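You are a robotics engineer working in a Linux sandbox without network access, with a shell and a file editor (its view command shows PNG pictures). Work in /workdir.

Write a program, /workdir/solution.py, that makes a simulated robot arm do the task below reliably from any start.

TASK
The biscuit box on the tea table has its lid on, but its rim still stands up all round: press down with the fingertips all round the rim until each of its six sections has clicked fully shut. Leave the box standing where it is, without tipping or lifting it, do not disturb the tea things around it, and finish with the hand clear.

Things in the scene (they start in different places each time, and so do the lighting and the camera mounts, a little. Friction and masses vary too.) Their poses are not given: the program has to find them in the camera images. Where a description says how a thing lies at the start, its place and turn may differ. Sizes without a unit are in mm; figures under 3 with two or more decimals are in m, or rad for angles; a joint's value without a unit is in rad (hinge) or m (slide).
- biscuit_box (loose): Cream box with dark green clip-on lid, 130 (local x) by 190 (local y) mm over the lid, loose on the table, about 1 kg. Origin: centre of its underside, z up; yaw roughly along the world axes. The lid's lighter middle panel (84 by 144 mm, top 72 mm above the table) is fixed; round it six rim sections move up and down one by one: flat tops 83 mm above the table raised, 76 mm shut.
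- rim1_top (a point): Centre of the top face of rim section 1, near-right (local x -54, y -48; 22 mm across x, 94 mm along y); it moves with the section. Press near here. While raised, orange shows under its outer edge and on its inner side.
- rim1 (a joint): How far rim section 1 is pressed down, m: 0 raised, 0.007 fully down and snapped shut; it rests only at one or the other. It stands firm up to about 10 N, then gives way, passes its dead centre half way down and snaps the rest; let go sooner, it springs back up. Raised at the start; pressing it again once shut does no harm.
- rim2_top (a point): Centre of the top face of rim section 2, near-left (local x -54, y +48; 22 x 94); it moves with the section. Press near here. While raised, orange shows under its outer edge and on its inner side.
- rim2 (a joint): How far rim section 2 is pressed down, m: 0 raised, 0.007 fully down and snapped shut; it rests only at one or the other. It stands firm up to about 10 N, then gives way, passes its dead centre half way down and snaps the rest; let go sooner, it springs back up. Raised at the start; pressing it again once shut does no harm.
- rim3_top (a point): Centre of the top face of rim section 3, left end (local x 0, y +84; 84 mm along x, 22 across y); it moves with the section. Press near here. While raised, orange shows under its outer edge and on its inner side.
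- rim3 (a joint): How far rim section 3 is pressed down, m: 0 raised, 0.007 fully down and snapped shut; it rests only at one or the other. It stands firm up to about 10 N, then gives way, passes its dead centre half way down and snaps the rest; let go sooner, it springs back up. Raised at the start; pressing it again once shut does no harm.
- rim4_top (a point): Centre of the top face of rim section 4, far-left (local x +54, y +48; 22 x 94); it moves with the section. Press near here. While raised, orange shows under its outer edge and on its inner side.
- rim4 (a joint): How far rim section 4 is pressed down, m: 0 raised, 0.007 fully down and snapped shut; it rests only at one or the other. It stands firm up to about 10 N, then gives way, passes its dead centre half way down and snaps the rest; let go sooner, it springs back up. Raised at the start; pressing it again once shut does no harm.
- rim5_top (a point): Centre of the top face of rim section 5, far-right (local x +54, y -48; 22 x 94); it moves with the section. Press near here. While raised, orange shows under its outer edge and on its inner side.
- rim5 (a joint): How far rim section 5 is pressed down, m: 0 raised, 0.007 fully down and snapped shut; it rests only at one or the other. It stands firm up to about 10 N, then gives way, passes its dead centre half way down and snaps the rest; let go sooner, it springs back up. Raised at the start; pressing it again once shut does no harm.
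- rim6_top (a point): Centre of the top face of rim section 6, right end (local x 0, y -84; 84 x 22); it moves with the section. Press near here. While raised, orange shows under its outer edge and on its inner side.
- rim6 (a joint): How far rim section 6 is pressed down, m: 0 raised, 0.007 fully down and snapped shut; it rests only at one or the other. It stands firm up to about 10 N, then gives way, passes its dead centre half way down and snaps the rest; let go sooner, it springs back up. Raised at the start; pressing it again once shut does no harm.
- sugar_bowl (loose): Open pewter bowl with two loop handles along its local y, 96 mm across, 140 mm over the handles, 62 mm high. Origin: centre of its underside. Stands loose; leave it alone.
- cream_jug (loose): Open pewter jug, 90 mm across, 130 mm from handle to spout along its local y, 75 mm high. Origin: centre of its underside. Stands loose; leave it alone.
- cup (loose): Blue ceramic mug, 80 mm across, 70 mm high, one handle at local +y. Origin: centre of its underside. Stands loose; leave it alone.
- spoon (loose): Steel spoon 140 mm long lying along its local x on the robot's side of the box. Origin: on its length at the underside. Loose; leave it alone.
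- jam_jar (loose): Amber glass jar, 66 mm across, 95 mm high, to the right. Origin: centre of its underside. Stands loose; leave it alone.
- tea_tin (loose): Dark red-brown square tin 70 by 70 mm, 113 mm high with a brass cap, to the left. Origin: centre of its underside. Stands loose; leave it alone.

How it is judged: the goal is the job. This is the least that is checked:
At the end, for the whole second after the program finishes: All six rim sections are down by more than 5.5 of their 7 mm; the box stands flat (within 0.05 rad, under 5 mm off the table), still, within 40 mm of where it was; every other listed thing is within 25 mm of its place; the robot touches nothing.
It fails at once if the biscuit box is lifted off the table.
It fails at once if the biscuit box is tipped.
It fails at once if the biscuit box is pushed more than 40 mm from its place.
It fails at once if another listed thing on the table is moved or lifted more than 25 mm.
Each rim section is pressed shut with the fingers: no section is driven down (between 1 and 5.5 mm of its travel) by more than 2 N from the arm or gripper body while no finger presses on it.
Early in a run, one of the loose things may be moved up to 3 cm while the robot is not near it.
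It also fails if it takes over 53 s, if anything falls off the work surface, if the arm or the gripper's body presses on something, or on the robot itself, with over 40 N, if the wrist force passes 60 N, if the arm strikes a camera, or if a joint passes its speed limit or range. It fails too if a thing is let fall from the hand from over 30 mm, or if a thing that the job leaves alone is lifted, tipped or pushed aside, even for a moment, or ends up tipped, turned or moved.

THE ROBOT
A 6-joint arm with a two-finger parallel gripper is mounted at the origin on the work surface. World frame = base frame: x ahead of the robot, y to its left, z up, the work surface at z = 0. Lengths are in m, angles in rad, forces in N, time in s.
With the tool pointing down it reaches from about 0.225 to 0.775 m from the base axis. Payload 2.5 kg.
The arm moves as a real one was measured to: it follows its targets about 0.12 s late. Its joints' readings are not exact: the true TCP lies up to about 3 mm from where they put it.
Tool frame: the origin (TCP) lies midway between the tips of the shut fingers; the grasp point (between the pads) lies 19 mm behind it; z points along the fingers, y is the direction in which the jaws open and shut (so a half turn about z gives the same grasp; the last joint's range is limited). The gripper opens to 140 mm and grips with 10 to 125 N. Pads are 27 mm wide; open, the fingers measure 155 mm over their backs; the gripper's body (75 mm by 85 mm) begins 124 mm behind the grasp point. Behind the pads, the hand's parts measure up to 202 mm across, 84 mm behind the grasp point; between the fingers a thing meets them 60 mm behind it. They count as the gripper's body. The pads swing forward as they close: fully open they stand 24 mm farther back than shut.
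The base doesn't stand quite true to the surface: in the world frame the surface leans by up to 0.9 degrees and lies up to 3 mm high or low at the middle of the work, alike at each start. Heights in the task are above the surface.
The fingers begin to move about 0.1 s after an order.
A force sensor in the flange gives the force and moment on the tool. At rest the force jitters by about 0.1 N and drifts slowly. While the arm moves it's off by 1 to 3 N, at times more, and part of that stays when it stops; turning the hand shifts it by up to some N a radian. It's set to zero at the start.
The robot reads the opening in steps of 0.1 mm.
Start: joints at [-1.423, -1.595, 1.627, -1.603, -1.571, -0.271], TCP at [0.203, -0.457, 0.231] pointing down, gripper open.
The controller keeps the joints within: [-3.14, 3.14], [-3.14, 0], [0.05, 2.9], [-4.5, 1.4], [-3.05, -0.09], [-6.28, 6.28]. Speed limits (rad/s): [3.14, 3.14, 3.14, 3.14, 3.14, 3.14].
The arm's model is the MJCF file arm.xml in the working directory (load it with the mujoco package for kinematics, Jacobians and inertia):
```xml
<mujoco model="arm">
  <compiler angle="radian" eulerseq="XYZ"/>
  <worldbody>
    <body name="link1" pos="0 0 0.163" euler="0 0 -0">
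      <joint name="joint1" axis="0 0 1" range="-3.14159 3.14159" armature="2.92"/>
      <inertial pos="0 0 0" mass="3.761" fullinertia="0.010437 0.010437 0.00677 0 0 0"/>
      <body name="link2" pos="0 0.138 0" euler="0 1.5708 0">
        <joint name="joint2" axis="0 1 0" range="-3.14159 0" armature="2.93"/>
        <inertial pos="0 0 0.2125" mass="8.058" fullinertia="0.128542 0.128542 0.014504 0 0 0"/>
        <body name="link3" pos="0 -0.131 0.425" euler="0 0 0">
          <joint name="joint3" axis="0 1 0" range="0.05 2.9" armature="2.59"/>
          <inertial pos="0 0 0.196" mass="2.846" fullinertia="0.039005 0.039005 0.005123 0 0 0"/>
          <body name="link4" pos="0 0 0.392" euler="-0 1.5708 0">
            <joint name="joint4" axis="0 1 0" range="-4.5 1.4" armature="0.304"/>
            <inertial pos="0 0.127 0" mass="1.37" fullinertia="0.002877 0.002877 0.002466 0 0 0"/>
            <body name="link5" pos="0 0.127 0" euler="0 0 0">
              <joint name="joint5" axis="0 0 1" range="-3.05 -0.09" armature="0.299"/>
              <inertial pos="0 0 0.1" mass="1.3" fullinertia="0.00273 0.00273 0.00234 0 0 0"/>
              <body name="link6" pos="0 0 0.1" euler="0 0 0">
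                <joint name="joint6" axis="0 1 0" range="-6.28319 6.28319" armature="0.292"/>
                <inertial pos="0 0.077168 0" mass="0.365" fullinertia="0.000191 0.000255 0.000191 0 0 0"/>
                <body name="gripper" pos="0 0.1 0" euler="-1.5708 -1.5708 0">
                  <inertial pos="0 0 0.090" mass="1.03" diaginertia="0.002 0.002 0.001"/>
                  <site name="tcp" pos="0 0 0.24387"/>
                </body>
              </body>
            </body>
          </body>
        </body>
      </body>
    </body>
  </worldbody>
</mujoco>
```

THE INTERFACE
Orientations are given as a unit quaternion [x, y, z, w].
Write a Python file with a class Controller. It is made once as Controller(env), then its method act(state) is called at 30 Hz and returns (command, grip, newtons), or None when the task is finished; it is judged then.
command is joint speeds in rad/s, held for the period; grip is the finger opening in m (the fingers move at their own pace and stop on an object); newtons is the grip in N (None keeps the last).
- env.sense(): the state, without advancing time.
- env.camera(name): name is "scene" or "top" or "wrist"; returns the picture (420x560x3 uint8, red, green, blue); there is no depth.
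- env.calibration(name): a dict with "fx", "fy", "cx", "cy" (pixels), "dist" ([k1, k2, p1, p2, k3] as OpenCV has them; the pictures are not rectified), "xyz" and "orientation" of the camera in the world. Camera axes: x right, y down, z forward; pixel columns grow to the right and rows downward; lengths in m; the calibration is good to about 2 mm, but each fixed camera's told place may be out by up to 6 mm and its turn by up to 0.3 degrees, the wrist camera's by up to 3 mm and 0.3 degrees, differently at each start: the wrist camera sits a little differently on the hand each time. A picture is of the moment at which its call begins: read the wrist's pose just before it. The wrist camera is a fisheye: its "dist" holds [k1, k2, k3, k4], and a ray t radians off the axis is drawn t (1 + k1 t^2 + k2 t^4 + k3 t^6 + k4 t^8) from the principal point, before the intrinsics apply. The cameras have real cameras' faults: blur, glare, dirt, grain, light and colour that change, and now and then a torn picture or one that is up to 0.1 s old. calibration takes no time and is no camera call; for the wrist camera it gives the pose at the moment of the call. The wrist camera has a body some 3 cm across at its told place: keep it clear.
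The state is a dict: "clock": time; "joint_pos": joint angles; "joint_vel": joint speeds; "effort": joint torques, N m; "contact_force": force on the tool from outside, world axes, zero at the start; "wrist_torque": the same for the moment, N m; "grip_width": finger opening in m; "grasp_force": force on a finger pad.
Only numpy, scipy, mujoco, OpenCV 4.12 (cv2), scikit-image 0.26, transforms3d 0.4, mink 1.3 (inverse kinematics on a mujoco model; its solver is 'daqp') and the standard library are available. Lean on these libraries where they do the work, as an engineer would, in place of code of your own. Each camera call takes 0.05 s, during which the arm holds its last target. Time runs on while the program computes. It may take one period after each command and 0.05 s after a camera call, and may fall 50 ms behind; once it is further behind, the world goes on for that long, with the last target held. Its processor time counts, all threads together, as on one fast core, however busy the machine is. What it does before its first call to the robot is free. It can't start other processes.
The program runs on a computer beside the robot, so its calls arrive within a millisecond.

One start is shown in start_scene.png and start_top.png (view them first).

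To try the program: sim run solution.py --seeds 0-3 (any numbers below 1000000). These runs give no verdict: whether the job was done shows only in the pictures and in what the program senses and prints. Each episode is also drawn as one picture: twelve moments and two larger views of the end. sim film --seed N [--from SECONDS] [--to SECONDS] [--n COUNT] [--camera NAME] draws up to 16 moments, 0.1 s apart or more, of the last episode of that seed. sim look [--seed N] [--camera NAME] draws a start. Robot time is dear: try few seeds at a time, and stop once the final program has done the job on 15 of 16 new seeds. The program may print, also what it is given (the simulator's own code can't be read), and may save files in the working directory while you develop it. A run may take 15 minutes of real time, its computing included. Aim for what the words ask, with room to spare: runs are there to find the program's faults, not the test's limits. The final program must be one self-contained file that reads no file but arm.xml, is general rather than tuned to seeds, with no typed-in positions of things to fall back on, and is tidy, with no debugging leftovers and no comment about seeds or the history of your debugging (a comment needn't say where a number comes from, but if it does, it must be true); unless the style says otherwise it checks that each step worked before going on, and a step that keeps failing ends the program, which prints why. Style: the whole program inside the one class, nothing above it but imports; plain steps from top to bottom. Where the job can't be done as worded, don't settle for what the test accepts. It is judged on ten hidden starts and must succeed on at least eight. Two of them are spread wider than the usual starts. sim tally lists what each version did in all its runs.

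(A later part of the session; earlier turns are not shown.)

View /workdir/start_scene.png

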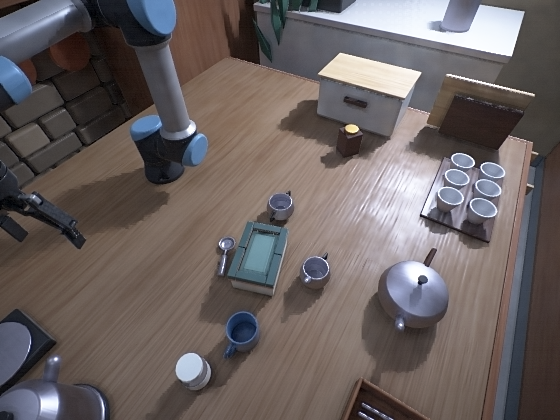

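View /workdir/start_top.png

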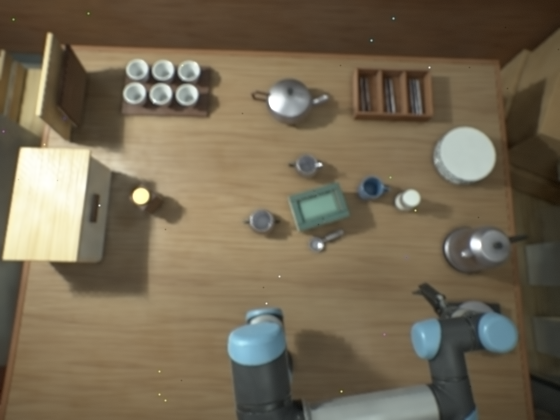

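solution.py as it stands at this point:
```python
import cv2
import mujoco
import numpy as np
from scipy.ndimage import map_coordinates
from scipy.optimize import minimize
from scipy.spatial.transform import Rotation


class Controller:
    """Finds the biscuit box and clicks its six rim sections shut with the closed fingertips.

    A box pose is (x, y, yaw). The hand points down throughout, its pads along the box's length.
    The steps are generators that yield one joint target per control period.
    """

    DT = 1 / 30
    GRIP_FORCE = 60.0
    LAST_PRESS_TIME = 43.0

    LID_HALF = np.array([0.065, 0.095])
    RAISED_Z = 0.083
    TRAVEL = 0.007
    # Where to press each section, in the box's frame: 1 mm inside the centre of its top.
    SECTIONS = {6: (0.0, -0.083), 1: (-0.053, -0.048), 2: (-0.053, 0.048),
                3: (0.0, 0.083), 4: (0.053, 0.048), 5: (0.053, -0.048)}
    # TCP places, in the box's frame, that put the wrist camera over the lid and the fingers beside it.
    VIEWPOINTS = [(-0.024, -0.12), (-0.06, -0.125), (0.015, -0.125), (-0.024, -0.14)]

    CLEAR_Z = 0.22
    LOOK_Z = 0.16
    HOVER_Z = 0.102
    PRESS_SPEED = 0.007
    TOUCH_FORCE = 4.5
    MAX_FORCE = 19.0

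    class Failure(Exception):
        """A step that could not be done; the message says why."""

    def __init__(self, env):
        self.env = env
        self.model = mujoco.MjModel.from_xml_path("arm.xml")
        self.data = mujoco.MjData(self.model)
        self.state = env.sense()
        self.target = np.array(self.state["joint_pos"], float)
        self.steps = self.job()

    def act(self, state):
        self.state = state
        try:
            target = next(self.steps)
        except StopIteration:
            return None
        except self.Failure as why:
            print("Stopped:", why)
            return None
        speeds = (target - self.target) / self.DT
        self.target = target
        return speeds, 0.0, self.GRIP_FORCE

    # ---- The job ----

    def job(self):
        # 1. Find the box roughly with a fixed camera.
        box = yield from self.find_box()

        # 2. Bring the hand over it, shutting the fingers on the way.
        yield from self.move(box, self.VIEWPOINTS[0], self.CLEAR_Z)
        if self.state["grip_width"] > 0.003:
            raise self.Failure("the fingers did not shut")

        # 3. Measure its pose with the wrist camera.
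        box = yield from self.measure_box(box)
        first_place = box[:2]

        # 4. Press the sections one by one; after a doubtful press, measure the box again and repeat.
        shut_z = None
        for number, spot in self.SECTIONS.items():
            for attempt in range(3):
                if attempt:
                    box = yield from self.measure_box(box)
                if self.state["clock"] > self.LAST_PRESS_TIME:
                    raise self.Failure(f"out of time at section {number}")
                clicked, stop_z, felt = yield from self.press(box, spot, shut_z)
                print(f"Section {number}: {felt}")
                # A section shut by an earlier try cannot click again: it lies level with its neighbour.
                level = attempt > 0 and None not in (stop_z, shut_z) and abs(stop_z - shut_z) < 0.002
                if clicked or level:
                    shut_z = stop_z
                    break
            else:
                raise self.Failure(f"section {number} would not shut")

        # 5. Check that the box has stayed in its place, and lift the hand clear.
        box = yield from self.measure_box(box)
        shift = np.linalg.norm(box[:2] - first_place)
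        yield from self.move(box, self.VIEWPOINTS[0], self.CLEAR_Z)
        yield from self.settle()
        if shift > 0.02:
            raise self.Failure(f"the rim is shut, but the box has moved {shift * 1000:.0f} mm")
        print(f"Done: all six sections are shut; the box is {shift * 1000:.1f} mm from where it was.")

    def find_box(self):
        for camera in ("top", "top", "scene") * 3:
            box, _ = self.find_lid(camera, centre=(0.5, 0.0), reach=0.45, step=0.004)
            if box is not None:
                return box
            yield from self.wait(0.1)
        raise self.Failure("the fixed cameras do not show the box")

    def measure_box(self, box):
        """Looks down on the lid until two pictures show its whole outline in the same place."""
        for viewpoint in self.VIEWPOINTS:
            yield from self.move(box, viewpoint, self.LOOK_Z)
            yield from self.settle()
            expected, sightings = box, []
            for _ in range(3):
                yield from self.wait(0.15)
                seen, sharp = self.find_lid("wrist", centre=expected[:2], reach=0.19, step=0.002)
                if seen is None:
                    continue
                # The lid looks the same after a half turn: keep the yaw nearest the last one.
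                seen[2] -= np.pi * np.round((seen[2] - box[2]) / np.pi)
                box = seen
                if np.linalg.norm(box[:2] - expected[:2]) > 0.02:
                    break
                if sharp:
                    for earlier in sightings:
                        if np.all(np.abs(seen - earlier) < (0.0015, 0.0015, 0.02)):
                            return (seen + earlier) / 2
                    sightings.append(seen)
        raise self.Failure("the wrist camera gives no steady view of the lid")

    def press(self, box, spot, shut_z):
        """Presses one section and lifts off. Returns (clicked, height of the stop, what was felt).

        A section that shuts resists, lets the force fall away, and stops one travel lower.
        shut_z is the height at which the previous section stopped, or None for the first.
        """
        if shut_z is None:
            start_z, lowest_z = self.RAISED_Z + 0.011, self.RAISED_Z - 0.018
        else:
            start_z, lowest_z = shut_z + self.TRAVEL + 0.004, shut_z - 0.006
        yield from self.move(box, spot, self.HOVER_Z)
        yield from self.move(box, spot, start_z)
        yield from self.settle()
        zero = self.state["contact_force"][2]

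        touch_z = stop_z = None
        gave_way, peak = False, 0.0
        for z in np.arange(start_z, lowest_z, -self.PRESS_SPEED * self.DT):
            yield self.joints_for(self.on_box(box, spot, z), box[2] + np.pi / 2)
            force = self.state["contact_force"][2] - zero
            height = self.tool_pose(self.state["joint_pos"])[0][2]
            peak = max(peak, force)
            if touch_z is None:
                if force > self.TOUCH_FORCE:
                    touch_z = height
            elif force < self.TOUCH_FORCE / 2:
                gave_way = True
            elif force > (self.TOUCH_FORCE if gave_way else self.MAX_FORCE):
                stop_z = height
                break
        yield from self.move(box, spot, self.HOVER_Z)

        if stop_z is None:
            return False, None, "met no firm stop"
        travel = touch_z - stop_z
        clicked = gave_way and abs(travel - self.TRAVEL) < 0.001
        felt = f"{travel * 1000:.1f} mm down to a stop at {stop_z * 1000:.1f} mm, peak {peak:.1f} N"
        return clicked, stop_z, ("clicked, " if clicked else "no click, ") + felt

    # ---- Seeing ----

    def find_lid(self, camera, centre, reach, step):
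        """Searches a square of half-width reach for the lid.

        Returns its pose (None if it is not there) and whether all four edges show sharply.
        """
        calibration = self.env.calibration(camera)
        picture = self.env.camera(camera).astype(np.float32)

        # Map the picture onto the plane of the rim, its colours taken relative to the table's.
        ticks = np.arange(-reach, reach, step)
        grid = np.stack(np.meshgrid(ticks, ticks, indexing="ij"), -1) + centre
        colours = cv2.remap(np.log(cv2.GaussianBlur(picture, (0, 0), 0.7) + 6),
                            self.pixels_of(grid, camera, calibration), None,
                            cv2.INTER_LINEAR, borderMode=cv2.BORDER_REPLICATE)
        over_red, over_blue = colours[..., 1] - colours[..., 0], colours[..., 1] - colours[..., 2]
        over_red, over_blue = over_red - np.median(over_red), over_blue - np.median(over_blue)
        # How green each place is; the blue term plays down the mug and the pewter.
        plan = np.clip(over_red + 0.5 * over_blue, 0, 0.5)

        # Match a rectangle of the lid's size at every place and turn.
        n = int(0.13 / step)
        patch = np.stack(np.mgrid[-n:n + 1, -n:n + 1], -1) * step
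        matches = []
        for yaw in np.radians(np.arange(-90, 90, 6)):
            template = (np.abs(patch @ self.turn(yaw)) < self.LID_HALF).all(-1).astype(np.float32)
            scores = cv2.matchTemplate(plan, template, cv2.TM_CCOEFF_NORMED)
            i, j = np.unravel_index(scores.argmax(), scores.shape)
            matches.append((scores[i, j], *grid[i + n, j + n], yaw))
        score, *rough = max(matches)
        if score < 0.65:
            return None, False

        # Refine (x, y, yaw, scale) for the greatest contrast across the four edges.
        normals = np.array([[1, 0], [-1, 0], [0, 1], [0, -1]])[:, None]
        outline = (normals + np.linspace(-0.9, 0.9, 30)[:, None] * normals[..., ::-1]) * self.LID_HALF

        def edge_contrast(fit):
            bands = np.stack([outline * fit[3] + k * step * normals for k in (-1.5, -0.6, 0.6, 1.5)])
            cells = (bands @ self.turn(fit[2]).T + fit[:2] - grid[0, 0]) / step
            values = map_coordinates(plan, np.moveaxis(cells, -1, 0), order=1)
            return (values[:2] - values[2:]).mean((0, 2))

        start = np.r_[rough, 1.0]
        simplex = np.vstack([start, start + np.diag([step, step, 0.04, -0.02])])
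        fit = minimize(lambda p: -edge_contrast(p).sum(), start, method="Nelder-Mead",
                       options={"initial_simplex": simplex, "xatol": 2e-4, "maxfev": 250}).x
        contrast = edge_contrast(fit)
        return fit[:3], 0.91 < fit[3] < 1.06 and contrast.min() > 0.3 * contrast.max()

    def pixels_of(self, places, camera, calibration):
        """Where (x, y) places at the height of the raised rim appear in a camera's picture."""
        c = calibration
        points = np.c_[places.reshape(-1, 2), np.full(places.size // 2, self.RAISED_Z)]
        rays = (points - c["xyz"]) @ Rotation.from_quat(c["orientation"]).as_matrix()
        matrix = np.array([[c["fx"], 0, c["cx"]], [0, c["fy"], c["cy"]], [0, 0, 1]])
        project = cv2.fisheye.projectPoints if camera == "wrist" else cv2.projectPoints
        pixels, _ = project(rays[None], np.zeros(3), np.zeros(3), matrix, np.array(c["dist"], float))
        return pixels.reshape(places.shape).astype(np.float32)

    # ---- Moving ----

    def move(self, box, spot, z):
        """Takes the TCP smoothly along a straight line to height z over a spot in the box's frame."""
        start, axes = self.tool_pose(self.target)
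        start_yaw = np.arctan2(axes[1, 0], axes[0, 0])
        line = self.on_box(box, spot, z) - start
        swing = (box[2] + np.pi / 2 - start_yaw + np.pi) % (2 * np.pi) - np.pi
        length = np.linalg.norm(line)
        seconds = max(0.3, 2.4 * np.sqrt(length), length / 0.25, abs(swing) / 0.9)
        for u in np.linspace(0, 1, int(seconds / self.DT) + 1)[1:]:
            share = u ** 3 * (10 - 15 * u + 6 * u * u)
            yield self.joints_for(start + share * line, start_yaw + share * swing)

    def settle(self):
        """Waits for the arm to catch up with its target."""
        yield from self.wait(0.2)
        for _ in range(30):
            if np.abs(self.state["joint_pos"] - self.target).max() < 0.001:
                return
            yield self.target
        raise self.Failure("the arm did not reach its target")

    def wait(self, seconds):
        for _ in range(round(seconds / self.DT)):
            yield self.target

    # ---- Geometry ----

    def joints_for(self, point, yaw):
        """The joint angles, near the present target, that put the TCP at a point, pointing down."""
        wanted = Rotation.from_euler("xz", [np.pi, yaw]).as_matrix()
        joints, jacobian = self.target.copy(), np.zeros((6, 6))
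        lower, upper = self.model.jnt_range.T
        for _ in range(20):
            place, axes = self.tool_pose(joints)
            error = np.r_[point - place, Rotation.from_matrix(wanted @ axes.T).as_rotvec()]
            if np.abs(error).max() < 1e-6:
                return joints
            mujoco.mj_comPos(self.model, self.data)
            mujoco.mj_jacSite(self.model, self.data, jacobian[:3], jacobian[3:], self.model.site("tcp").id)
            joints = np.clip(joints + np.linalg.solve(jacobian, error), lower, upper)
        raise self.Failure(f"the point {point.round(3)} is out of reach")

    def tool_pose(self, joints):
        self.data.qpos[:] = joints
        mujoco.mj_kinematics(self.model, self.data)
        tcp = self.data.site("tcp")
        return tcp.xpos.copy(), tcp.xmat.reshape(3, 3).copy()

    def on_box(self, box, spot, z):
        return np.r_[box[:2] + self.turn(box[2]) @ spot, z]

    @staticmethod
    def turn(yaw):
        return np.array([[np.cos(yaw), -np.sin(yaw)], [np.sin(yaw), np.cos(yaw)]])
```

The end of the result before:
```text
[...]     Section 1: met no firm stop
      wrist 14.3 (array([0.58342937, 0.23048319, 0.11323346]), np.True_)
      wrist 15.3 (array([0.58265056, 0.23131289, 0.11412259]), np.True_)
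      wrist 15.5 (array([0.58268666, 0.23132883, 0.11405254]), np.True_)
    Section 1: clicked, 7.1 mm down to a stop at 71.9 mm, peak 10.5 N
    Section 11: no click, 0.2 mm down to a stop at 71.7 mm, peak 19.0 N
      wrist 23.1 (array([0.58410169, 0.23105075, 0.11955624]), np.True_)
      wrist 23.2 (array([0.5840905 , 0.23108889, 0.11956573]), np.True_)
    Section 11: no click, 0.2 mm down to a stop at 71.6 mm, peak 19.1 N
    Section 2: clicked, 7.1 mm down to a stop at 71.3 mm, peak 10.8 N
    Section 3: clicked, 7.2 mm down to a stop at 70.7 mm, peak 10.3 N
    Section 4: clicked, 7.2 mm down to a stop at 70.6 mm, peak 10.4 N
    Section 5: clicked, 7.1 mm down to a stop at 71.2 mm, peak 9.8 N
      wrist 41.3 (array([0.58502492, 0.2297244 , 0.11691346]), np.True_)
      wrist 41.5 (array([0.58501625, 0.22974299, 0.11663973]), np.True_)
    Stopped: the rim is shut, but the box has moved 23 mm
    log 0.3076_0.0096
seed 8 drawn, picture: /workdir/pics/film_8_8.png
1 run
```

```bash
cd /workdir; sim run solution.py --seeds 100-107 | grep -v drawn
```

```text
seed 100: ran (27.92 s)
  peaks (forces smoothed over 0.04 s; joint_speed as a share of its limit): {'wrist_N': 10.98, 'joint_speed': 0.32}
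  printed:
    Section 6: clicked, 7.1 mm down to a stop at 73.1 mm, peak 10.6 N
    Section 1: clicked, 7.1 mm down to a stop at 72.8 mm, peak 10.7 N
    Section 2: clicked, 7.1 mm down to a stop at 72.0 mm, peak 11.0 N
    Section 3: clicked, 7.1 mm down to a stop at 71.7 mm, peak 10.3 N
    Section 4: clicked, 7.2 mm down to a stop at 72.0 mm, peak 10.2 N
    Section 5: clicked, 7.1 mm down to a stop at 72.8 mm, peak 10.1 N
    Done: all six sections are shut; the box is 1.0 mm from where it was.
seed 101: ran (28.55 s)
  peaks (forces smoothed over 0.04 s; joint_speed as a share of its limit): {'wrist_N': 10.57, 'joint_speed': 0.37}
  printed:
    Section 6: clicked, 7.1 mm down to a stop at 74.0 mm, peak 10.1 N
    Section 1: clicked, 7.1 mm down to a stop at 74.2 mm, peak 10.5 N
    Section 2: clicked, 7.1 mm down to a stop at 73.6 mm, peak 10.7 N
    Section 3: clicked, 7.1 mm down to a stop at 73.0 mm, peak 10.8 N
    Section 4: clicked, 7.1 mm down to a stop at 72.9 mm, peak 10.2 N
    Section 5: clicked, 7.1 mm down to a stop at 73.5 mm, peak 10.2 N
    Done: all six sections are shut; the box is 1.2 mm from where it was.
seed 102: ran (28.55 s)
  peaks (forces smoothed over 0.04 s; joint_speed as a share of its limit): {'wrist_N': 10.5, 'joint_speed': 0.31}
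  printed:
    Section 6: clicked, 7.1 mm down to a stop at 73.2 mm, peak 10.5 N
    Section 1: clicked, 7.0 mm down to a stop at 73.2 mm, peak 10.7 N
    Section 2: clicked, 7.1 mm down to a stop at 72.5 mm, peak 11.0 N
    Section 3: clicked, 7.1 mm down to a stop at 72.0 mm, peak 10.4 N
    Section 4: clicked, 7.1 mm down to a stop at 72.0 mm, peak 9.8 N
    Section 5: clicked, 7.1 mm down to a stop at 72.7 mm, peak 9.9 N
    Done: all six sections are shut; the box is 1.3 mm from where it was.
seed 103: ran (28.82 s)
  peaks (forces smoothed over 0.04 s; joint_speed as a share of its limit): {'wrist_N': 11.0, 'joint_speed': 0.7}
  printed:
    Section 6: clicked, 7.1 mm down to a stop at 73.7 mm, peak 10.2 N
    Section 1: clicked, 7.1 mm down to a stop at 74.1 mm, peak 10.8 N
    Section 2: clicked, 7.1 mm down to a stop at 74.0 mm, peak 10.6 N
    Section 3: clicked, 7.0 mm down to a stop at 73.5 mm, peak 9.9 N
    Section 4: clicked, 7.1 mm down to a stop at 73.0 mm, peak 10.1 N
    Section 5: clicked, 7.1 mm down to a stop at 73.3 mm, peak 10.2 N
    Done: all six sections are shut; the box is 1.5 mm from where it was.
seed 104: ran (28.05 s)
  peaks (forces smoothed over 0.04 s; joint_speed as a share of its limit): {'wrist_N': 12.27, 'joint_speed': 0.29}
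  printed:
    Section 6: clicked, 7.0 mm down to a stop at 73.6 mm, peak 10.6 N
    Section 1: clicked, 7.0 mm down to a stop at 73.4 mm, peak 10.6 N
    Section 2: clicked, 7.1 mm down to a stop at 72.5 mm, peak 10.5 N
    Section 3: clicked, 7.1 mm down to a stop at 72.1 mm, peak 10.2 N
    Section 4: clicked, 7.1 mm down to a stop at 72.4 mm, peak 9.9 N
    Section 5: clicked, 7.2 mm down to a stop at 73.1 mm, peak 9.7 N
    Done: all six sections are shut; the box is 1.5 mm from where it was.
seed 105: ran (28.55 s)
  peaks (forces smoothed over 0.04 s; joint_speed as a share of its limit): {'wrist_N': 10.61, 'joint_speed': 0.28}
  printed:
    Section 6: clicked, 7.2 mm down to a stop at 72.7 mm, peak 10.6 N
    Section 1: clicked, 7.1 mm down to a stop at 72.7 mm, peak 10.9 N
    Section 2: clicked, 7.1 mm down to a stop at 72.0 mm, peak 10.6 N
    Section 3: clicked, 7.2 mm down to a stop at 71.4 mm, peak 10.3 N
    Section 4: clicked, 7.1 mm down to a stop at 71.6 mm, peak 10.0 N
    Section 5: clicked, 7.1 mm down to a stop at 72.3 mm, peak 10.1 N
    Done: all six sections are shut; the box is 1.3 mm from where it was.
seed 106: ran (28.58 s)
  peaks (forces smoothed over 0.04 s; joint_speed as a share of its limit): {'wrist_N': 13.94, 'joint_speed': 0.35}
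  printed:
    Section 6: clicked, 7.1 mm down to a stop at 73.7 mm, peak 10.5 N
    Section 1: clicked, 7.1 mm down to a stop at 73.7 mm, peak 11.1 N
    Section 2: clicked, 7.1 mm down to a stop at 73.2 mm, peak 10.6 N
    Section 3: clicked, 7.1 mm down to a stop at 72.6 mm, peak 10.0 N
    Section 4: clicked, 7.1 mm down to a stop at 72.5 mm, peak 10.0 N
    Section 5: clicked, 7.1 mm down to a stop at 73.2 mm, peak 10.1 N
    Done: all six sections are shut; the box is 1.3 mm from where it was.
seed 107: ran (28.52 s)
  peaks (forces smoothed over 0.04 s; joint_speed as a share of its limit): {'wrist_N': 12.05, 'joint_speed': 0.36}
  printed:
    Section 6: clicked, 7.1 mm down to a stop at 73.9 mm, peak 10.5 N
    Section 1: clicked, 7.2 mm down to a stop at 73.9 mm, peak 10.5 N
    Section 2: clicked, 7.0 mm down to a stop at 73.3 mm, peak 10.7 N
    Section 3: clicked, 7.1 mm down to a stop at 72.8 mm, peak 10.1 N
    Section 4: clicked, 7.1 mm down to a stop at 72.7 mm, peak 10.3 N
    Section 5: clicked, 7.0 mm down to a stop at 73.4 mm, peak 10.1 N
    Done: all six sections are shut; the box is 1.6 mm from where it was.
8 run
```

```bash
cd /workdir; cat > speeds.py <<'E'
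import numpy as np
from solution import Controller as C
class E:
    def sense(s): return {'joint_pos':[-1.423,-1.595,1.627,-1.603,-1.571,-0.271]}
c=C(E()); q0=c.target.copy()
for yaw in (-80,-50,-20,0,20,30,50,80):
    w=0;T=0;bad=[]
    for x in (.36,.45,.55,.65,.72):
        for y in (-.25,0,.3):
            c.target=q0.copy(); b=np.array([x,y,np.radians(yaw)]); n=0
            try:
                for sp,z in [(c.VIEWPOINTS[0],.22),(c.VIEWPOINTS[0],.16)]+[(s,.1) for s in c.SECTIONS.values()]+[(c.VIEWPOINTS[0],.16)]:
                    for q in c.move(b,sp,z): w=max(w,abs(q-c.target).max()*30/3.14); c.target=q; n+=1
            except c.Failure as e: bad.append((x,y))
            T=max(T,n/30)
    print(yaw,round(w,2),round(T,1),bad)
E
python speeds.py; python - <<'E'
s=open('solution.py').read()
a=s.index("        line = self.on_box"); b=s.index("        for u in np.linspace")
s=s[:a]+'''        end = self.on_box(box, spot, z)
        line = end - start
        # The base's turn carries the hand round with it; the wrist adds the rest, the short way.
        base_turn = np.arctan2(end[1], end[0]) - np.arctan2(start[1], start[0])
        wrist_turn = (box[2] + np.pi / 2 - start_yaw - base_turn + np.pi) % (2 * np.pi) - np.pi
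        swing = base_turn + wrist_turn
        length = np.linalg.norm(line)
        seconds = max(0.3, 2.4 * np.sqrt(length), length / 0.25, abs(base_turn) / 0.5, abs(wrist_turn) / 0.7)
'''+s[b:]
open('solution.py','w').write(s)
E
echo; python speeds.py
```

```bash
cd /workdir; cp pics/film_*_103.png m.png
```

View /workdir/m.png

```text
-80 0.7 8.7 []
-50 0.64 8.5 []
-20 0.54 8.5 []
0 0.48 8.5 []
20 0.47 8.7 [(0.72, -0.25)]
30 0.89 8.7 [(0.72, -0.25)]
50 1.03 8.8 [(0.72, -0.25)]
80 1.3 8.9 [(0.72, -0.25), (0.72, 0), (0.72, 0.3)]

-80 0.52 9.4 []
-50 0.47 9.1 []
-20 0.49 8.8 []
0 0.45 8.7 []
20 0.45 9.1 [(0.72, -0.25)]
30 0.89 9.3 [(0.72, -0.25)]
50 0.84 9.7 [(0.72, -0.25)]
80 1.07 9.7 [(0.72, -0.25), (0.72, 0), (0.72, 0.3)]
```

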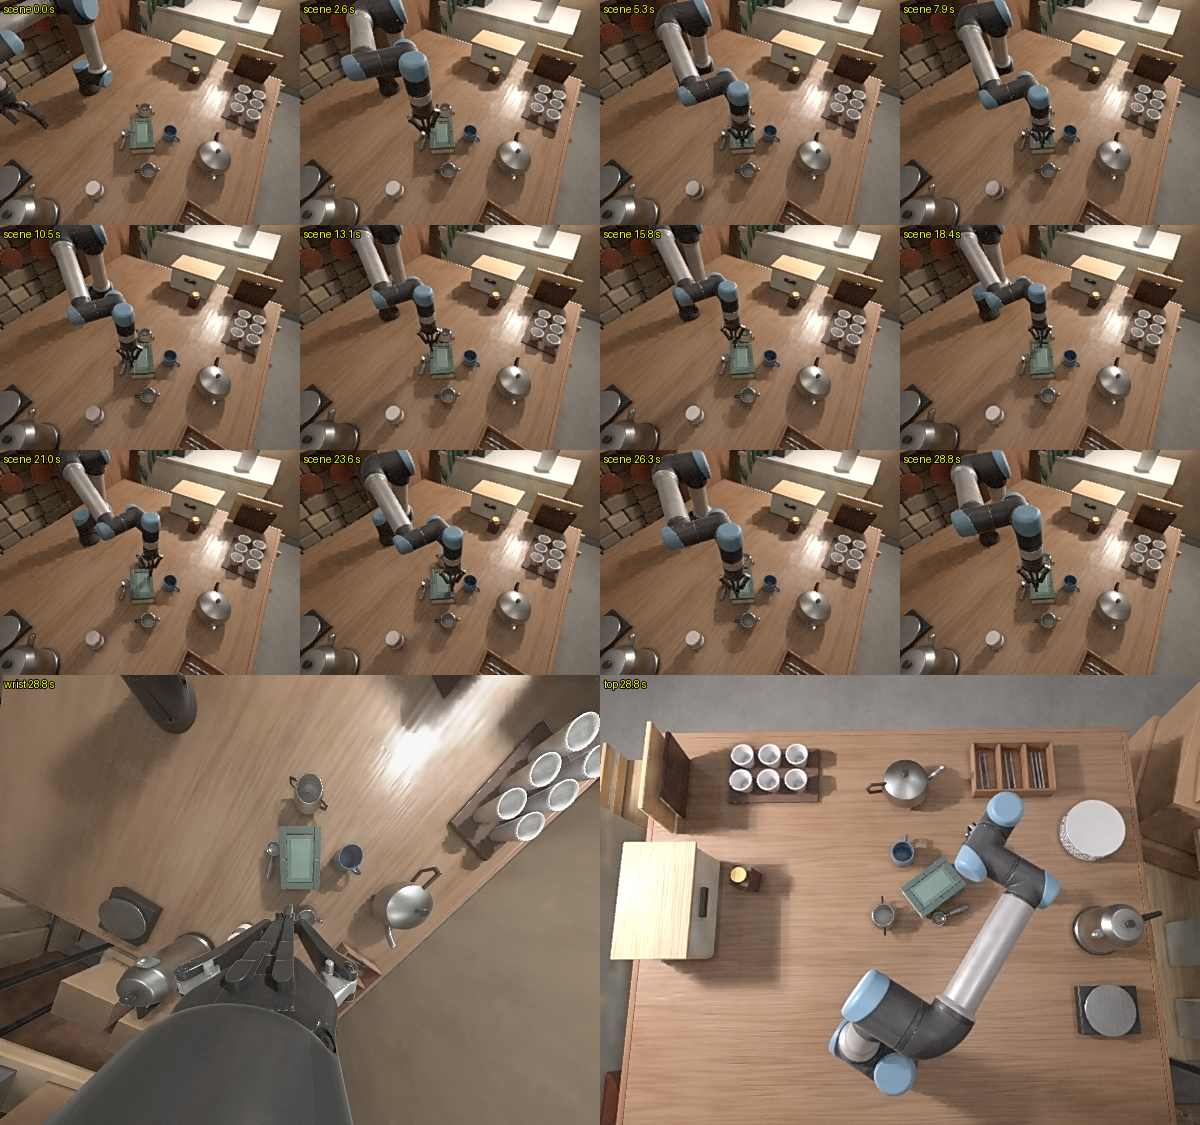

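```bash
cd /workdir; python - <<'E'
s=open('solution.py').read()
def rep(a,b,n=1):
    global s
    assert s.count(a)==n,a
    s=s.replace(a,b)
rep('''        self.steps = self.job()
''','''        self.facing = 1
        self.steps = self.job()
''')
rep('''        # 2. Bring the hand over it, shutting the fingers on the way.
        yield from self.move(box, self.VIEWPOINTS[0], self.CLEAR_Z)
''','''        # 2. Bring the hand over its nearer end, wrist camera outward, shutting the fingers on the way.
        self.facing = 1 if self.turn(box[2])[:, 1] @ box[:2] >= 0 else -1
        yield from self.move(box, self.facing * self.VIEWPOINTS[0], self.CLEAR_Z)
''')
rep("self.move(box, self.VIEWPOINTS[0], self.CLEAR_Z)","self.move(box, self.facing * self.VIEWPOINTS[0], self.CLEAR_Z)")
rep("for viewpoint in self.VIEWPOINTS:","for viewpoint in self.facing * self.VIEWPOINTS:")
rep("VIEWPOINTS = [(-0.024, -0.12), (-0.06, -0.125), (0.015, -0.125), (-0.024, -0.14)]","VIEWPOINTS = np.array([(-0.024, -0.12), (-0.06, -0.125), (0.015, -0.125), (-0.024, -0.14)])")
rep("box[2] + np.pi / 2","self.hand_yaw(box)",2)
rep('''    def on_box(''','''    def hand_yaw(self, box):
        return box[2] + self.facing * np.pi / 2

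    def on_box(''')
rep("its pads along the box's length.\n","its pads along the box's length;\n    facing is 1 or -1 as the wrist camera's side of the hand is toward the box's +y or -y.\n")
rep("# TCP places, in the box's frame, that put the wrist camera over the lid and the fingers beside it.","# TCP places in the box's frame (for facing = 1) with the wrist camera over the lid, the fingers beside it.")
open('solution.py','w').write(s)
t=open('speeds.py').read()
t=t.replace("n=0\n","n=0; c.facing=1 if c.turn(b[2])[:,1]@b[:2]>=0 else -1\n").replace("c.VIEWPOINTS[0]","c.facing*c.VIEWPOINTS[0]")
open('speeds.py','w').write(t)
E
python speeds.py; sim run solution.py --seeds 200-207 | grep -v drawn
```

```text
-80 0.52 9.4 []
-50 0.47 9.1 []
-20 0.49 8.8 []
0 0.45 8.6 []
20 0.39 9.0 []
30 0.45 9.9 []
50 0.53 10.1 []
80 0.53 10.1 []
seed 200: ran (28.15 s)
  peaks (forces smoothed over 0.04 s; joint_speed as a share of its limit): {'wrist_N': 15.18, 'joint_speed': 0.36}
  printed:
    Section 6: clicked, 7.2 mm down to a stop at 72.9 mm, peak 10.1 N
    Section 1: clicked, 7.1 mm down to a stop at 73.0 mm, peak 10.9 N
    Section 2: clicked, 7.2 mm down to a stop at 72.3 mm, peak 10.7 N
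    Section 3: clicked, 7.1 mm down to a stop at 71.8 mm, peak 10.3 N
    Section 4: clicked, 7.2 mm down to a stop at 71.7 mm, peak 10.4 N
    Section 5: clicked, 7.1 mm down to a stop at 72.4 mm, peak 9.9 N
    Done: all six sections are shut; the box is 1.3 mm from where it was.
seed 201: ran (28.05 s)
  peaks (forces smoothed over 0.04 s; joint_speed as a share of its limit): {'wrist_N': 13.98, 'joint_speed': 0.4}
  printed:
    Section 6: clicked, 7.1 mm down to a stop at 73.5 mm, peak 10.3 N
    Section 1: clicked, 7.1 mm down to a stop at 73.5 mm, peak 10.5 N
    Section 2: clicked, 7.2 mm down to a stop at 72.8 mm, peak 10.6 N
    Section 3: clicked, 7.1 mm down to a stop at 72.3 mm, peak 10.2 N
    Section 4: clicked, 7.2 mm down to a stop at 72.3 mm, peak 10.1 N
    Section 5: clicked, 7.1 mm down to a stop at 72.9 mm, peak 10.3 N
    Done: all six sections are shut; the box is 1.5 mm from where it was.
seed 202: ran (28.74 s, 0.06 s of it while the program computed)
  peaks (forces smoothed over 0.04 s; joint_speed as a share of its limit): {'wrist_N': 12.03, 'joint_speed': 0.42}
  printed:
    Section 6: clicked, 7.2 mm down to a stop at 73.9 mm, peak 10.9 N
    Section 1: clicked, 7.1 mm down to a stop at 74.1 mm, peak 11.1 N
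    Section 2: clicked, 7.1 mm down to a stop at 73.6 mm, peak 10.4 N
    Section 3: clicked, 7.1 mm down to a stop at 73.1 mm, peak 10.5 N
    Section 4: clicked, 7.1 mm down to a stop at 72.9 mm, peak 10.2 N
    Section 5: clicked, 7.1 mm down to a stop at 73.4 mm, peak 10.4 N
    Done: all six sections are shut; the box is 1.1 mm from where it was.
seed 203: ran (29.02 s)
  peaks (forces smoothed over 0.04 s; joint_speed as a share of its limit): {'wrist_N': 10.81, 'joint_speed': 0.42}
  printed:
    Section 6: clicked, 7.1 mm down to a stop at 73.6 mm, peak 10.1 N
    Section 1: clicked, 7.1 mm down to a stop at 73.7 mm, peak 11.0 N
    Section 2: clicked, 7.1 mm down to a stop at 73.0 mm, peak 10.7 N
    Section 3: clicked, 7.1 mm down to a stop at 72.5 mm, peak 10.4 N
    Section 4: clicked, 7.1 mm down to a stop at 72.5 mm, peak 10.0 N
    Section 5: clicked, 7.1 mm down to a stop at 73.1 mm, peak 10.0 N
    Done: all six sections are shut; the box is 0.9 mm from where it was.
seed 204: ran (28.62 s)
  peaks (forces smoothed over 0.04 s; joint_speed as a share of its limit): {'wrist_N': 10.76, 'joint_speed': 0.36}
  printed:
    Section 6: clicked, 7.1 mm down to a stop at 72.3 mm, peak 10.5 N
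    Section 1: clicked, 7.1 mm down to a stop at 72.1 mm, peak 10.4 N
    Section 2: clicked, 7.1 mm down to a stop at 71.4 mm, peak 11.1 N
    Section 3: clicked, 7.0 mm down to a stop at 70.9 mm, peak 10.3 N
    Section 4: clicked, 7.1 mm down to a stop at 71.1 mm, peak 10.2 N
    Section 5: clicked, 7.1 mm down to a stop at 71.8 mm, peak 10.3 N
    Done: all six sections are shut; the box is 1.2 mm from where it was.
seed 205: ran (27.82 s)
  peaks (forces smoothed over 0.04 s; joint_speed as a share of its limit): {'wrist_N': 10.69, 'joint_speed': 0.39}
  printed:
    Section 6: clicked, 7.1 mm down to a stop at 74.2 mm, peak 9.9 N
    Section 1: clicked, 7.2 mm down to a stop at 73.9 mm, peak 10.3 N
    Section 2: clicked, 7.0 mm down to a stop at 73.2 mm, peak 11.1 N
    Section 3: clicked, 7.1 mm down to a stop at 72.8 mm, peak 10.5 N
    Section 4: clicked, 7.1 mm down to a stop at 73.0 mm, peak 9.7 N
    Section 5: clicked, 7.1 mm down to a stop at 73.7 mm, peak 10.2 N
    Done: all six sections are shut; the box is 1.1 mm from where it was.
seed 206: ran (27.78 s)
  peaks (forces smoothed over 0.04 s; joint_speed as a share of its limit): {'wrist_N': 10.61, 'joint_speed': 0.38}
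  printed:
    Section 6: clicked, 7.2 mm down to a stop at 73.1 mm, peak 10.4 N
    Section 1: clicked, 7.0 mm down to a stop at 73.1 mm, peak 10.4 N
    Section 2: clicked, 7.1 mm down to a stop at 72.3 mm, peak 10.7 N
    Section 3: clicked, 7.1 mm down to a stop at 71.9 mm, peak 10.4 N
    Section 4: clicked, 7.2 mm down to a stop at 72.0 mm, peak 10.1 N
    Section 5: clicked, 7.1 mm down to a stop at 72.7 mm, peak 10.2 N
    Done: all six sections are shut; the box is 1.0 mm from where it was.
seed 207: ran (29.05 s)
  peaks (forces smoothed over 0.04 s; joint_speed as a share of its limit): {'wrist_N': 15.33, 'joint_speed': 0.41}
  printed:
    Section 6: clicked, 7.1 mm down to a stop at 73.8 mm, peak 10.6 N
    Section 1: clicked, 7.2 mm down to a stop at 74.0 mm, peak 10.8 N
    Section 2: clicked, 7.1 mm down to a stop at 73.6 mm, peak 10.8 N
    Section 3: clicked, 7.1 mm down to a stop at 73.0 mm, peak 10.3 N
    Section 4: clicked, 7.2 mm down to a stop at 72.7 mm, peak 10.0 N
    Section 5: clicked, 7.1 mm down to a stop at 73.3 mm, peak 10.2 N
    Done: all six sections are shut; the box is 1.0 mm from where it was.
8 run
```

```bash
cd /workdir; sim run solution.py --seeds 208-215 > o.txt; grep -E "^seed.*ran|peaks|Done|Stopped|no click|no firm|fail" o.txt; grep -c clicked o.txt; sim tally; python - <<'E'
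import cv2,glob,numpy as np
T=[]
for s in range(200,216):
    im=cv2.imread(glob.glob(f'pics/film_*_{s}.png')[0])
    a=im[60:180,90:240]; b=im[510:630,990:1140]
    w=im[780:930,210:390]
    T.append(np.hstack([cv2.resize(a,(300,240)),cv2.resize(b,(300,240)),cv2.resize(w,(288,240))]))
cv2.imwrite('m.png',np.hstack([np.vstack(T[:8]),np.vstack(T[8:])]))
E
```

View /workdir/m.png

```bash
cd /workdir; sed -n 1,170p solution.py
```

```text
seed 208: ran (27.95 s)
  peaks (forces smoothed over 0.04 s; joint_speed as a share of its limit): {'wrist_N': 10.61, 'joint_speed': 0.38}
    Done: all six sections are shut; the box is 1.2 mm from where it was.
seed 209: ran (27.98 s)
  peaks (forces smoothed over 0.04 s; joint_speed as a share of its limit): {'wrist_N': 13.34, 'joint_speed': 0.33}
    Done: all six sections are shut; the box is 1.2 mm from where it was.
seed 210: ran (29.05 s)
  peaks (forces smoothed over 0.04 s; joint_speed as a share of its limit): {'wrist_N': 10.56, 'joint_speed': 0.35}
    Done: all six sections are shut; the box is 1.0 mm from where it was.
seed 211: ran (28.88 s)
  peaks (forces smoothed over 0.04 s; joint_speed as a share of its limit): {'wrist_N': 12.31, 'joint_speed': 0.35}
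    Done: all six sections are shut; the box is 0.9 mm from where it was.
seed 212: ran (28.68 s)
  peaks (forces smoothed over 0.04 s; joint_speed as a share of its limit): {'wrist_N': 14.2, 'joint_speed': 0.34}
    Done: all six sections are shut; the box is 0.8 mm from where it was.
seed 213: ran (28.45 s)
  peaks (forces smoothed over 0.04 s; joint_speed as a share of its limit): {'wrist_N': 10.7, 'joint_speed': 0.35}
    Done: all six sections are shut; the box is 1.5 mm from where it was.
seed 214: ran (28.92 s)
  peaks (forces smoothed over 0.04 s; joint_speed as a share of its limit): {'wrist_N': 14.92, 'joint_speed': 0.36}
    Done: all six sections are shut; the box is 1.2 mm from where it was.
seed 215: ran (28.75 s)
  peaks (forces smoothed over 0.04 s; joint_speed as a share of its limit): {'wrist_N': 13.58, 'joint_speed': 0.34}
    Done: all six sections are shut; the box is 0.6 mm from where it was.
48
version 1, probe.py: 2 runs, on seeds 1-2; peak wrist force 1 N, highest fall 0 mm, largest shift of a thing to be left alone 0 mm
version 2, dbg.py: 1 runs, on seeds 3; peak wrist force 25 N, highest fall 0 mm, largest shift of a thing to be left alone 2 mm
version 3, dbg.py: 4 runs, on seeds 4-7; peak wrist force 14 N, highest fall 0 mm, largest shift of a thing to be left alone 1 mm
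version 4, fault.py: 1 runs, on seeds 8; peak wrist force 22 N, highest fall 0 mm, largest shift of a thing to be left alone 3 mm
version 5, solution.py: 8 runs, on seeds 100-107; peak wrist force 14 N, highest fall 0 mm, largest shift of a thing to be left alone 1 mm
version 6, solution.py as it stands: 16 runs, on seeds 200-215; peak wrist force 15 N, highest fall 0 mm, largest shift of a thing to be left alone 1 mm
```

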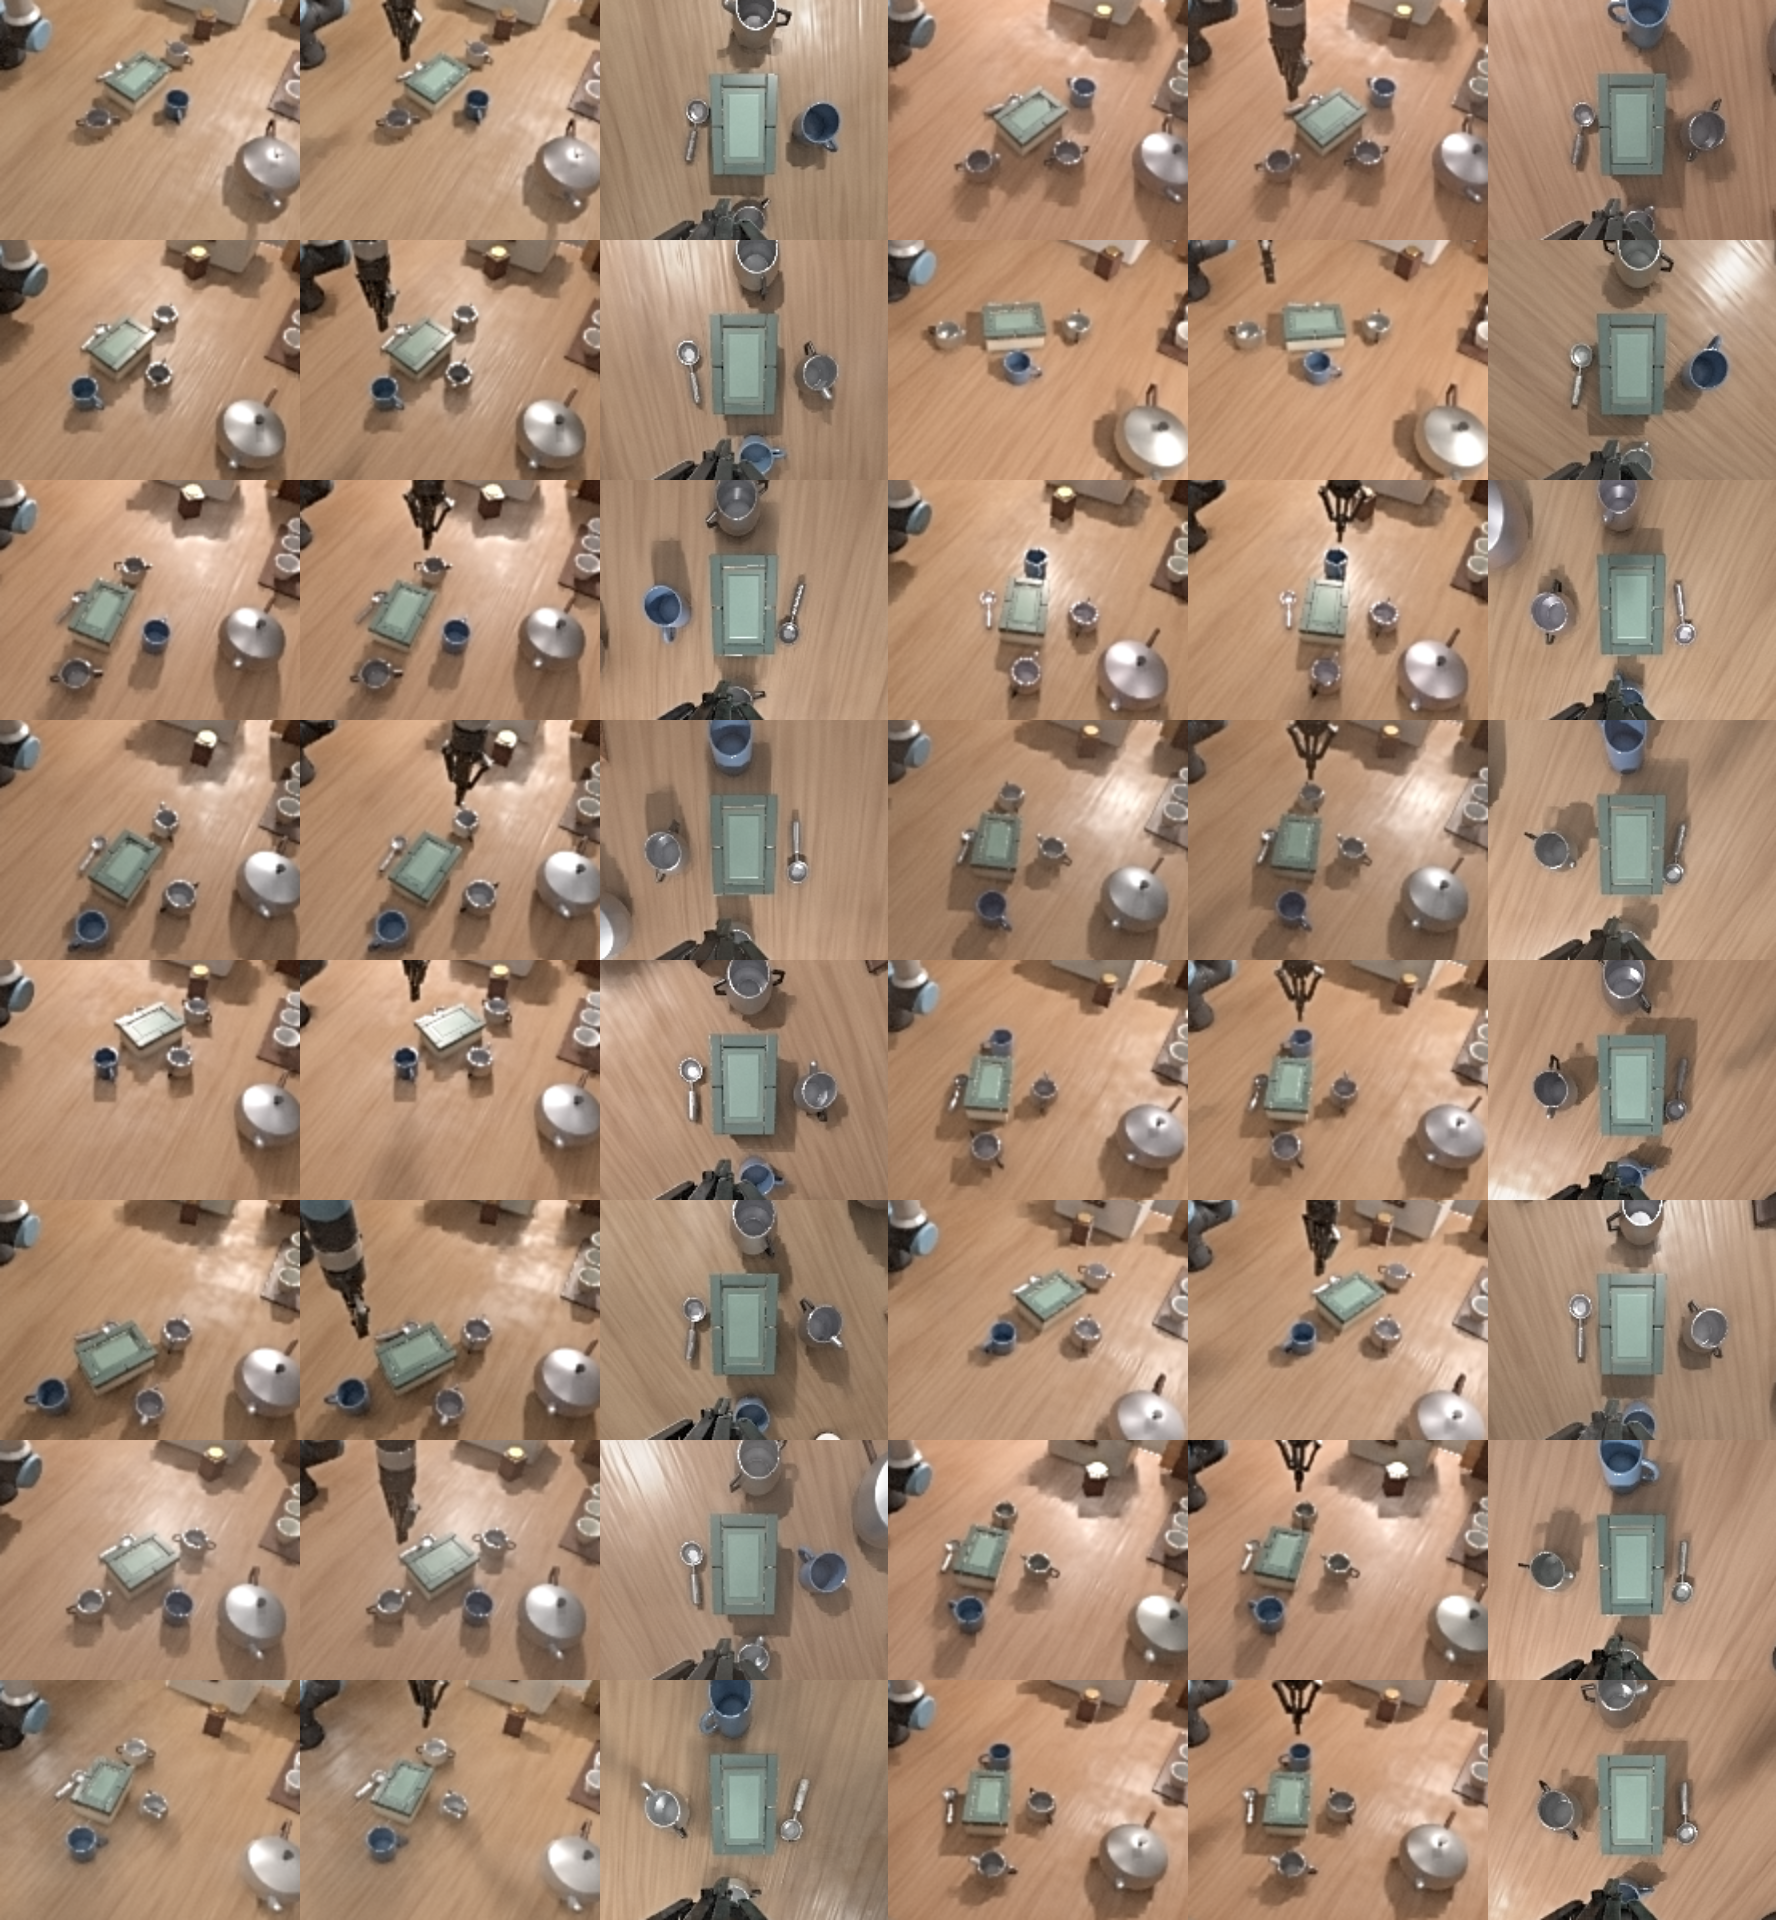

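```text
import cv2
import mujoco
import numpy as np
from scipy.ndimage import map_coordinates
from scipy.optimize import minimize
from scipy.spatial.transform import Rotation


class Controller:
    """Finds the biscuit box and clicks its six rim sections shut with the closed fingertips.

    A box pose is (x, y, yaw). The hand points down throughout, its pads along the box's length;
    facing is 1 or -1 as the wrist camera's side of the hand is toward the box's +y or -y.
    The steps are generators that yield one joint target per control period.
    """

    DT = 1 / 30
    GRIP_FORCE = 60.0
    LAST_PRESS_TIME = 43.0

    LID_HALF = np.array([0.065, 0.095])
    RAISED_Z = 0.083
    TRAVEL = 0.007
    # Where to press each section, in the box's frame: 1 mm inside the centre of its top.
    SECTIONS = {6: (0.0, -0.083), 1: (-0.053, -0.048), 2: (-0.053, 0.048),
                3: (0.0, 0.083), 4: (0.053, 0.048), 5: (0.053, -0.048)}
    # TCP places in the box's frame (for facing = 1) with the wrist camera over the lid, the fingers beside it.
    VIEWPOINTS = np.array([(-0.024, -0.12), (-0.06, -0.125), (0.015, -0.125), (-0.024, -0.14)])

    CLEAR_Z = 0.22
    LOOK_Z = 0.16
    HOVER_Z = 0.102
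    PRESS_SPEED = 0.007
    TOUCH_FORCE = 4.5
    MAX_FORCE = 19.0

    class Failure(Exception):
        """A step that could not be done; the message says why."""

    def __init__(self, env):
        self.env = env
        self.model = mujoco.MjModel.from_xml_path("arm.xml")
        self.data = mujoco.MjData(self.model)
        self.state = env.sense()
        self.target = np.array(self.state["joint_pos"], float)
        self.facing = 1
        self.steps = self.job()

    def act(self, state):
        self.state = state
        try:
            target = next(self.steps)
        except StopIteration:
            return None
        except self.Failure as why:
            print("Stopped:", why)
            return None
        speeds = (target - self.target) / self.DT
        self.target = target
        return speeds, 0.0, self.GRIP_FORCE

    # ---- The job ----

    def job(self):
        # 1. Find the box roughly with a fixed camera.
        box = yield from self.find_box()

        # 2. Bring the hand over its nearer end, wrist camera outward, shutting the fingers on the way.
        self.facing = 1 if self.turn(box[2])[:, 1] @ box[:2] >= 0 else -1
        yield from self.move(box, self.facing * self.VIEWPOINTS[0], self.CLEAR_Z)
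        if self.state["grip_width"] > 0.003:
            raise self.Failure("the fingers did not shut")

        # 3. Measure its pose with the wrist camera.
        box = yield from self.measure_box(box)
        first_place = box[:2]

        # 4. Press the sections one by one; after a doubtful press, measure the box again and repeat.
        shut_z = None
        for number, spot in self.SECTIONS.items():
            for attempt in range(3):
                if attempt:
                    box = yield from self.measure_box(box)
                if self.state["clock"] > self.LAST_PRESS_TIME:
                    raise self.Failure(f"out of time at section {number}")
                clicked, stop_z, felt = yield from self.press(box, spot, shut_z)
                print(f"Section {number}: {felt}")
                # A section shut by an earlier try cannot click again: it lies level with its neighbour.
                level = attempt > 0 and None not in (stop_z, shut_z) and abs(stop_z - shut_z) < 0.002
                if clicked or level:
                    shut_z = stop_z
                    break
            else:
                raise self.Failure(f"section {number} would not shut")

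        # 5. Check that the box has stayed in its place, and lift the hand clear.
        box = yield from self.measure_box(box)
        shift = np.linalg.norm(box[:2] - first_place)
        yield from self.move(box, self.facing * self.VIEWPOINTS[0], self.CLEAR_Z)
        yield from self.settle()
        if shift > 0.02:
            raise self.Failure(f"the rim is shut, but the box has moved {shift * 1000:.0f} mm")
        print(f"Done: all six sections are shut; the box is {shift * 1000:.1f} mm from where it was.")

    def find_box(self):
        for camera in ("top", "top", "scene") * 3:
            box, _ = self.find_lid(camera, centre=(0.5, 0.0), reach=0.45, step=0.004)
            if box is not None:
                return box
            yield from self.wait(0.1)
        raise self.Failure("the fixed cameras do not show the box")

    def measure_box(self, box):
        """Looks down on the lid until two pictures show its whole outline in the same place."""
        for viewpoint in self.facing * self.VIEWPOINTS:
            yield from self.move(box, viewpoint, self.LOOK_Z)
            yield from self.settle()
            expected, sightings = box, []
            for _ in range(3):
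                yield from self.wait(0.15)
                seen, sharp = self.find_lid("wrist", centre=expected[:2], reach=0.19, step=0.002)
                if seen is None:
                    continue
                # The lid looks the same after a half turn: keep the yaw nearest the last one.
                seen[2] -= np.pi * np.round((seen[2] - box[2]) / np.pi)
                box = seen
                if np.linalg.norm(box[:2] - expected[:2]) > 0.02:
                    break
                if sharp:
                    for earlier in sightings:
                        if np.all(np.abs(seen - earlier) < (0.0015, 0.0015, 0.02)):
                            return (seen + earlier) / 2
                    sightings.append(seen)
        raise self.Failure("the wrist camera gives no steady view of the lid")

    def press(self, box, spot, shut_z):
        """Presses one section and lifts off. Returns (clicked, height of the stop, what was felt).

        A section that shuts resists, lets the force fall away, and stops one travel lower.
        shut_z is the height at which the previous section stopped, or None for the first.
        """
        if shut_z is None:
            start_z, lowest_z = self.RAISED_Z + 0.011, self.RAISED_Z - 0.018
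        else:
            start_z, lowest_z = shut_z + self.TRAVEL + 0.004, shut_z - 0.006
        yield from self.move(box, spot, self.HOVER_Z)
        yield from self.move(box, spot, start_z)
        yield from self.settle()
        zero = self.state["contact_force"][2]

        touch_z = stop_z = None
        gave_way, peak = False, 0.0
        for z in np.arange(start_z, lowest_z, -self.PRESS_SPEED * self.DT):
            yield self.joints_for(self.on_box(box, spot, z), self.hand_yaw(box))
            force = self.state["contact_force"][2] - zero
            height = self.tool_pose(self.state["joint_pos"])[0][2]
            peak = max(peak, force)
            if touch_z is None:
                if force > self.TOUCH_FORCE:
                    touch_z = height
            elif force < self.TOUCH_FORCE / 2:
                gave_way = True
            elif force > (self.TOUCH_FORCE if gave_way else self.MAX_FORCE):
                stop_z = height
                break
        yield from self.move(box, spot, self.HOVER_Z)

        if stop_z is None:
            return False, None, "met no firm stop"
        travel = touch_z - stop_z
```

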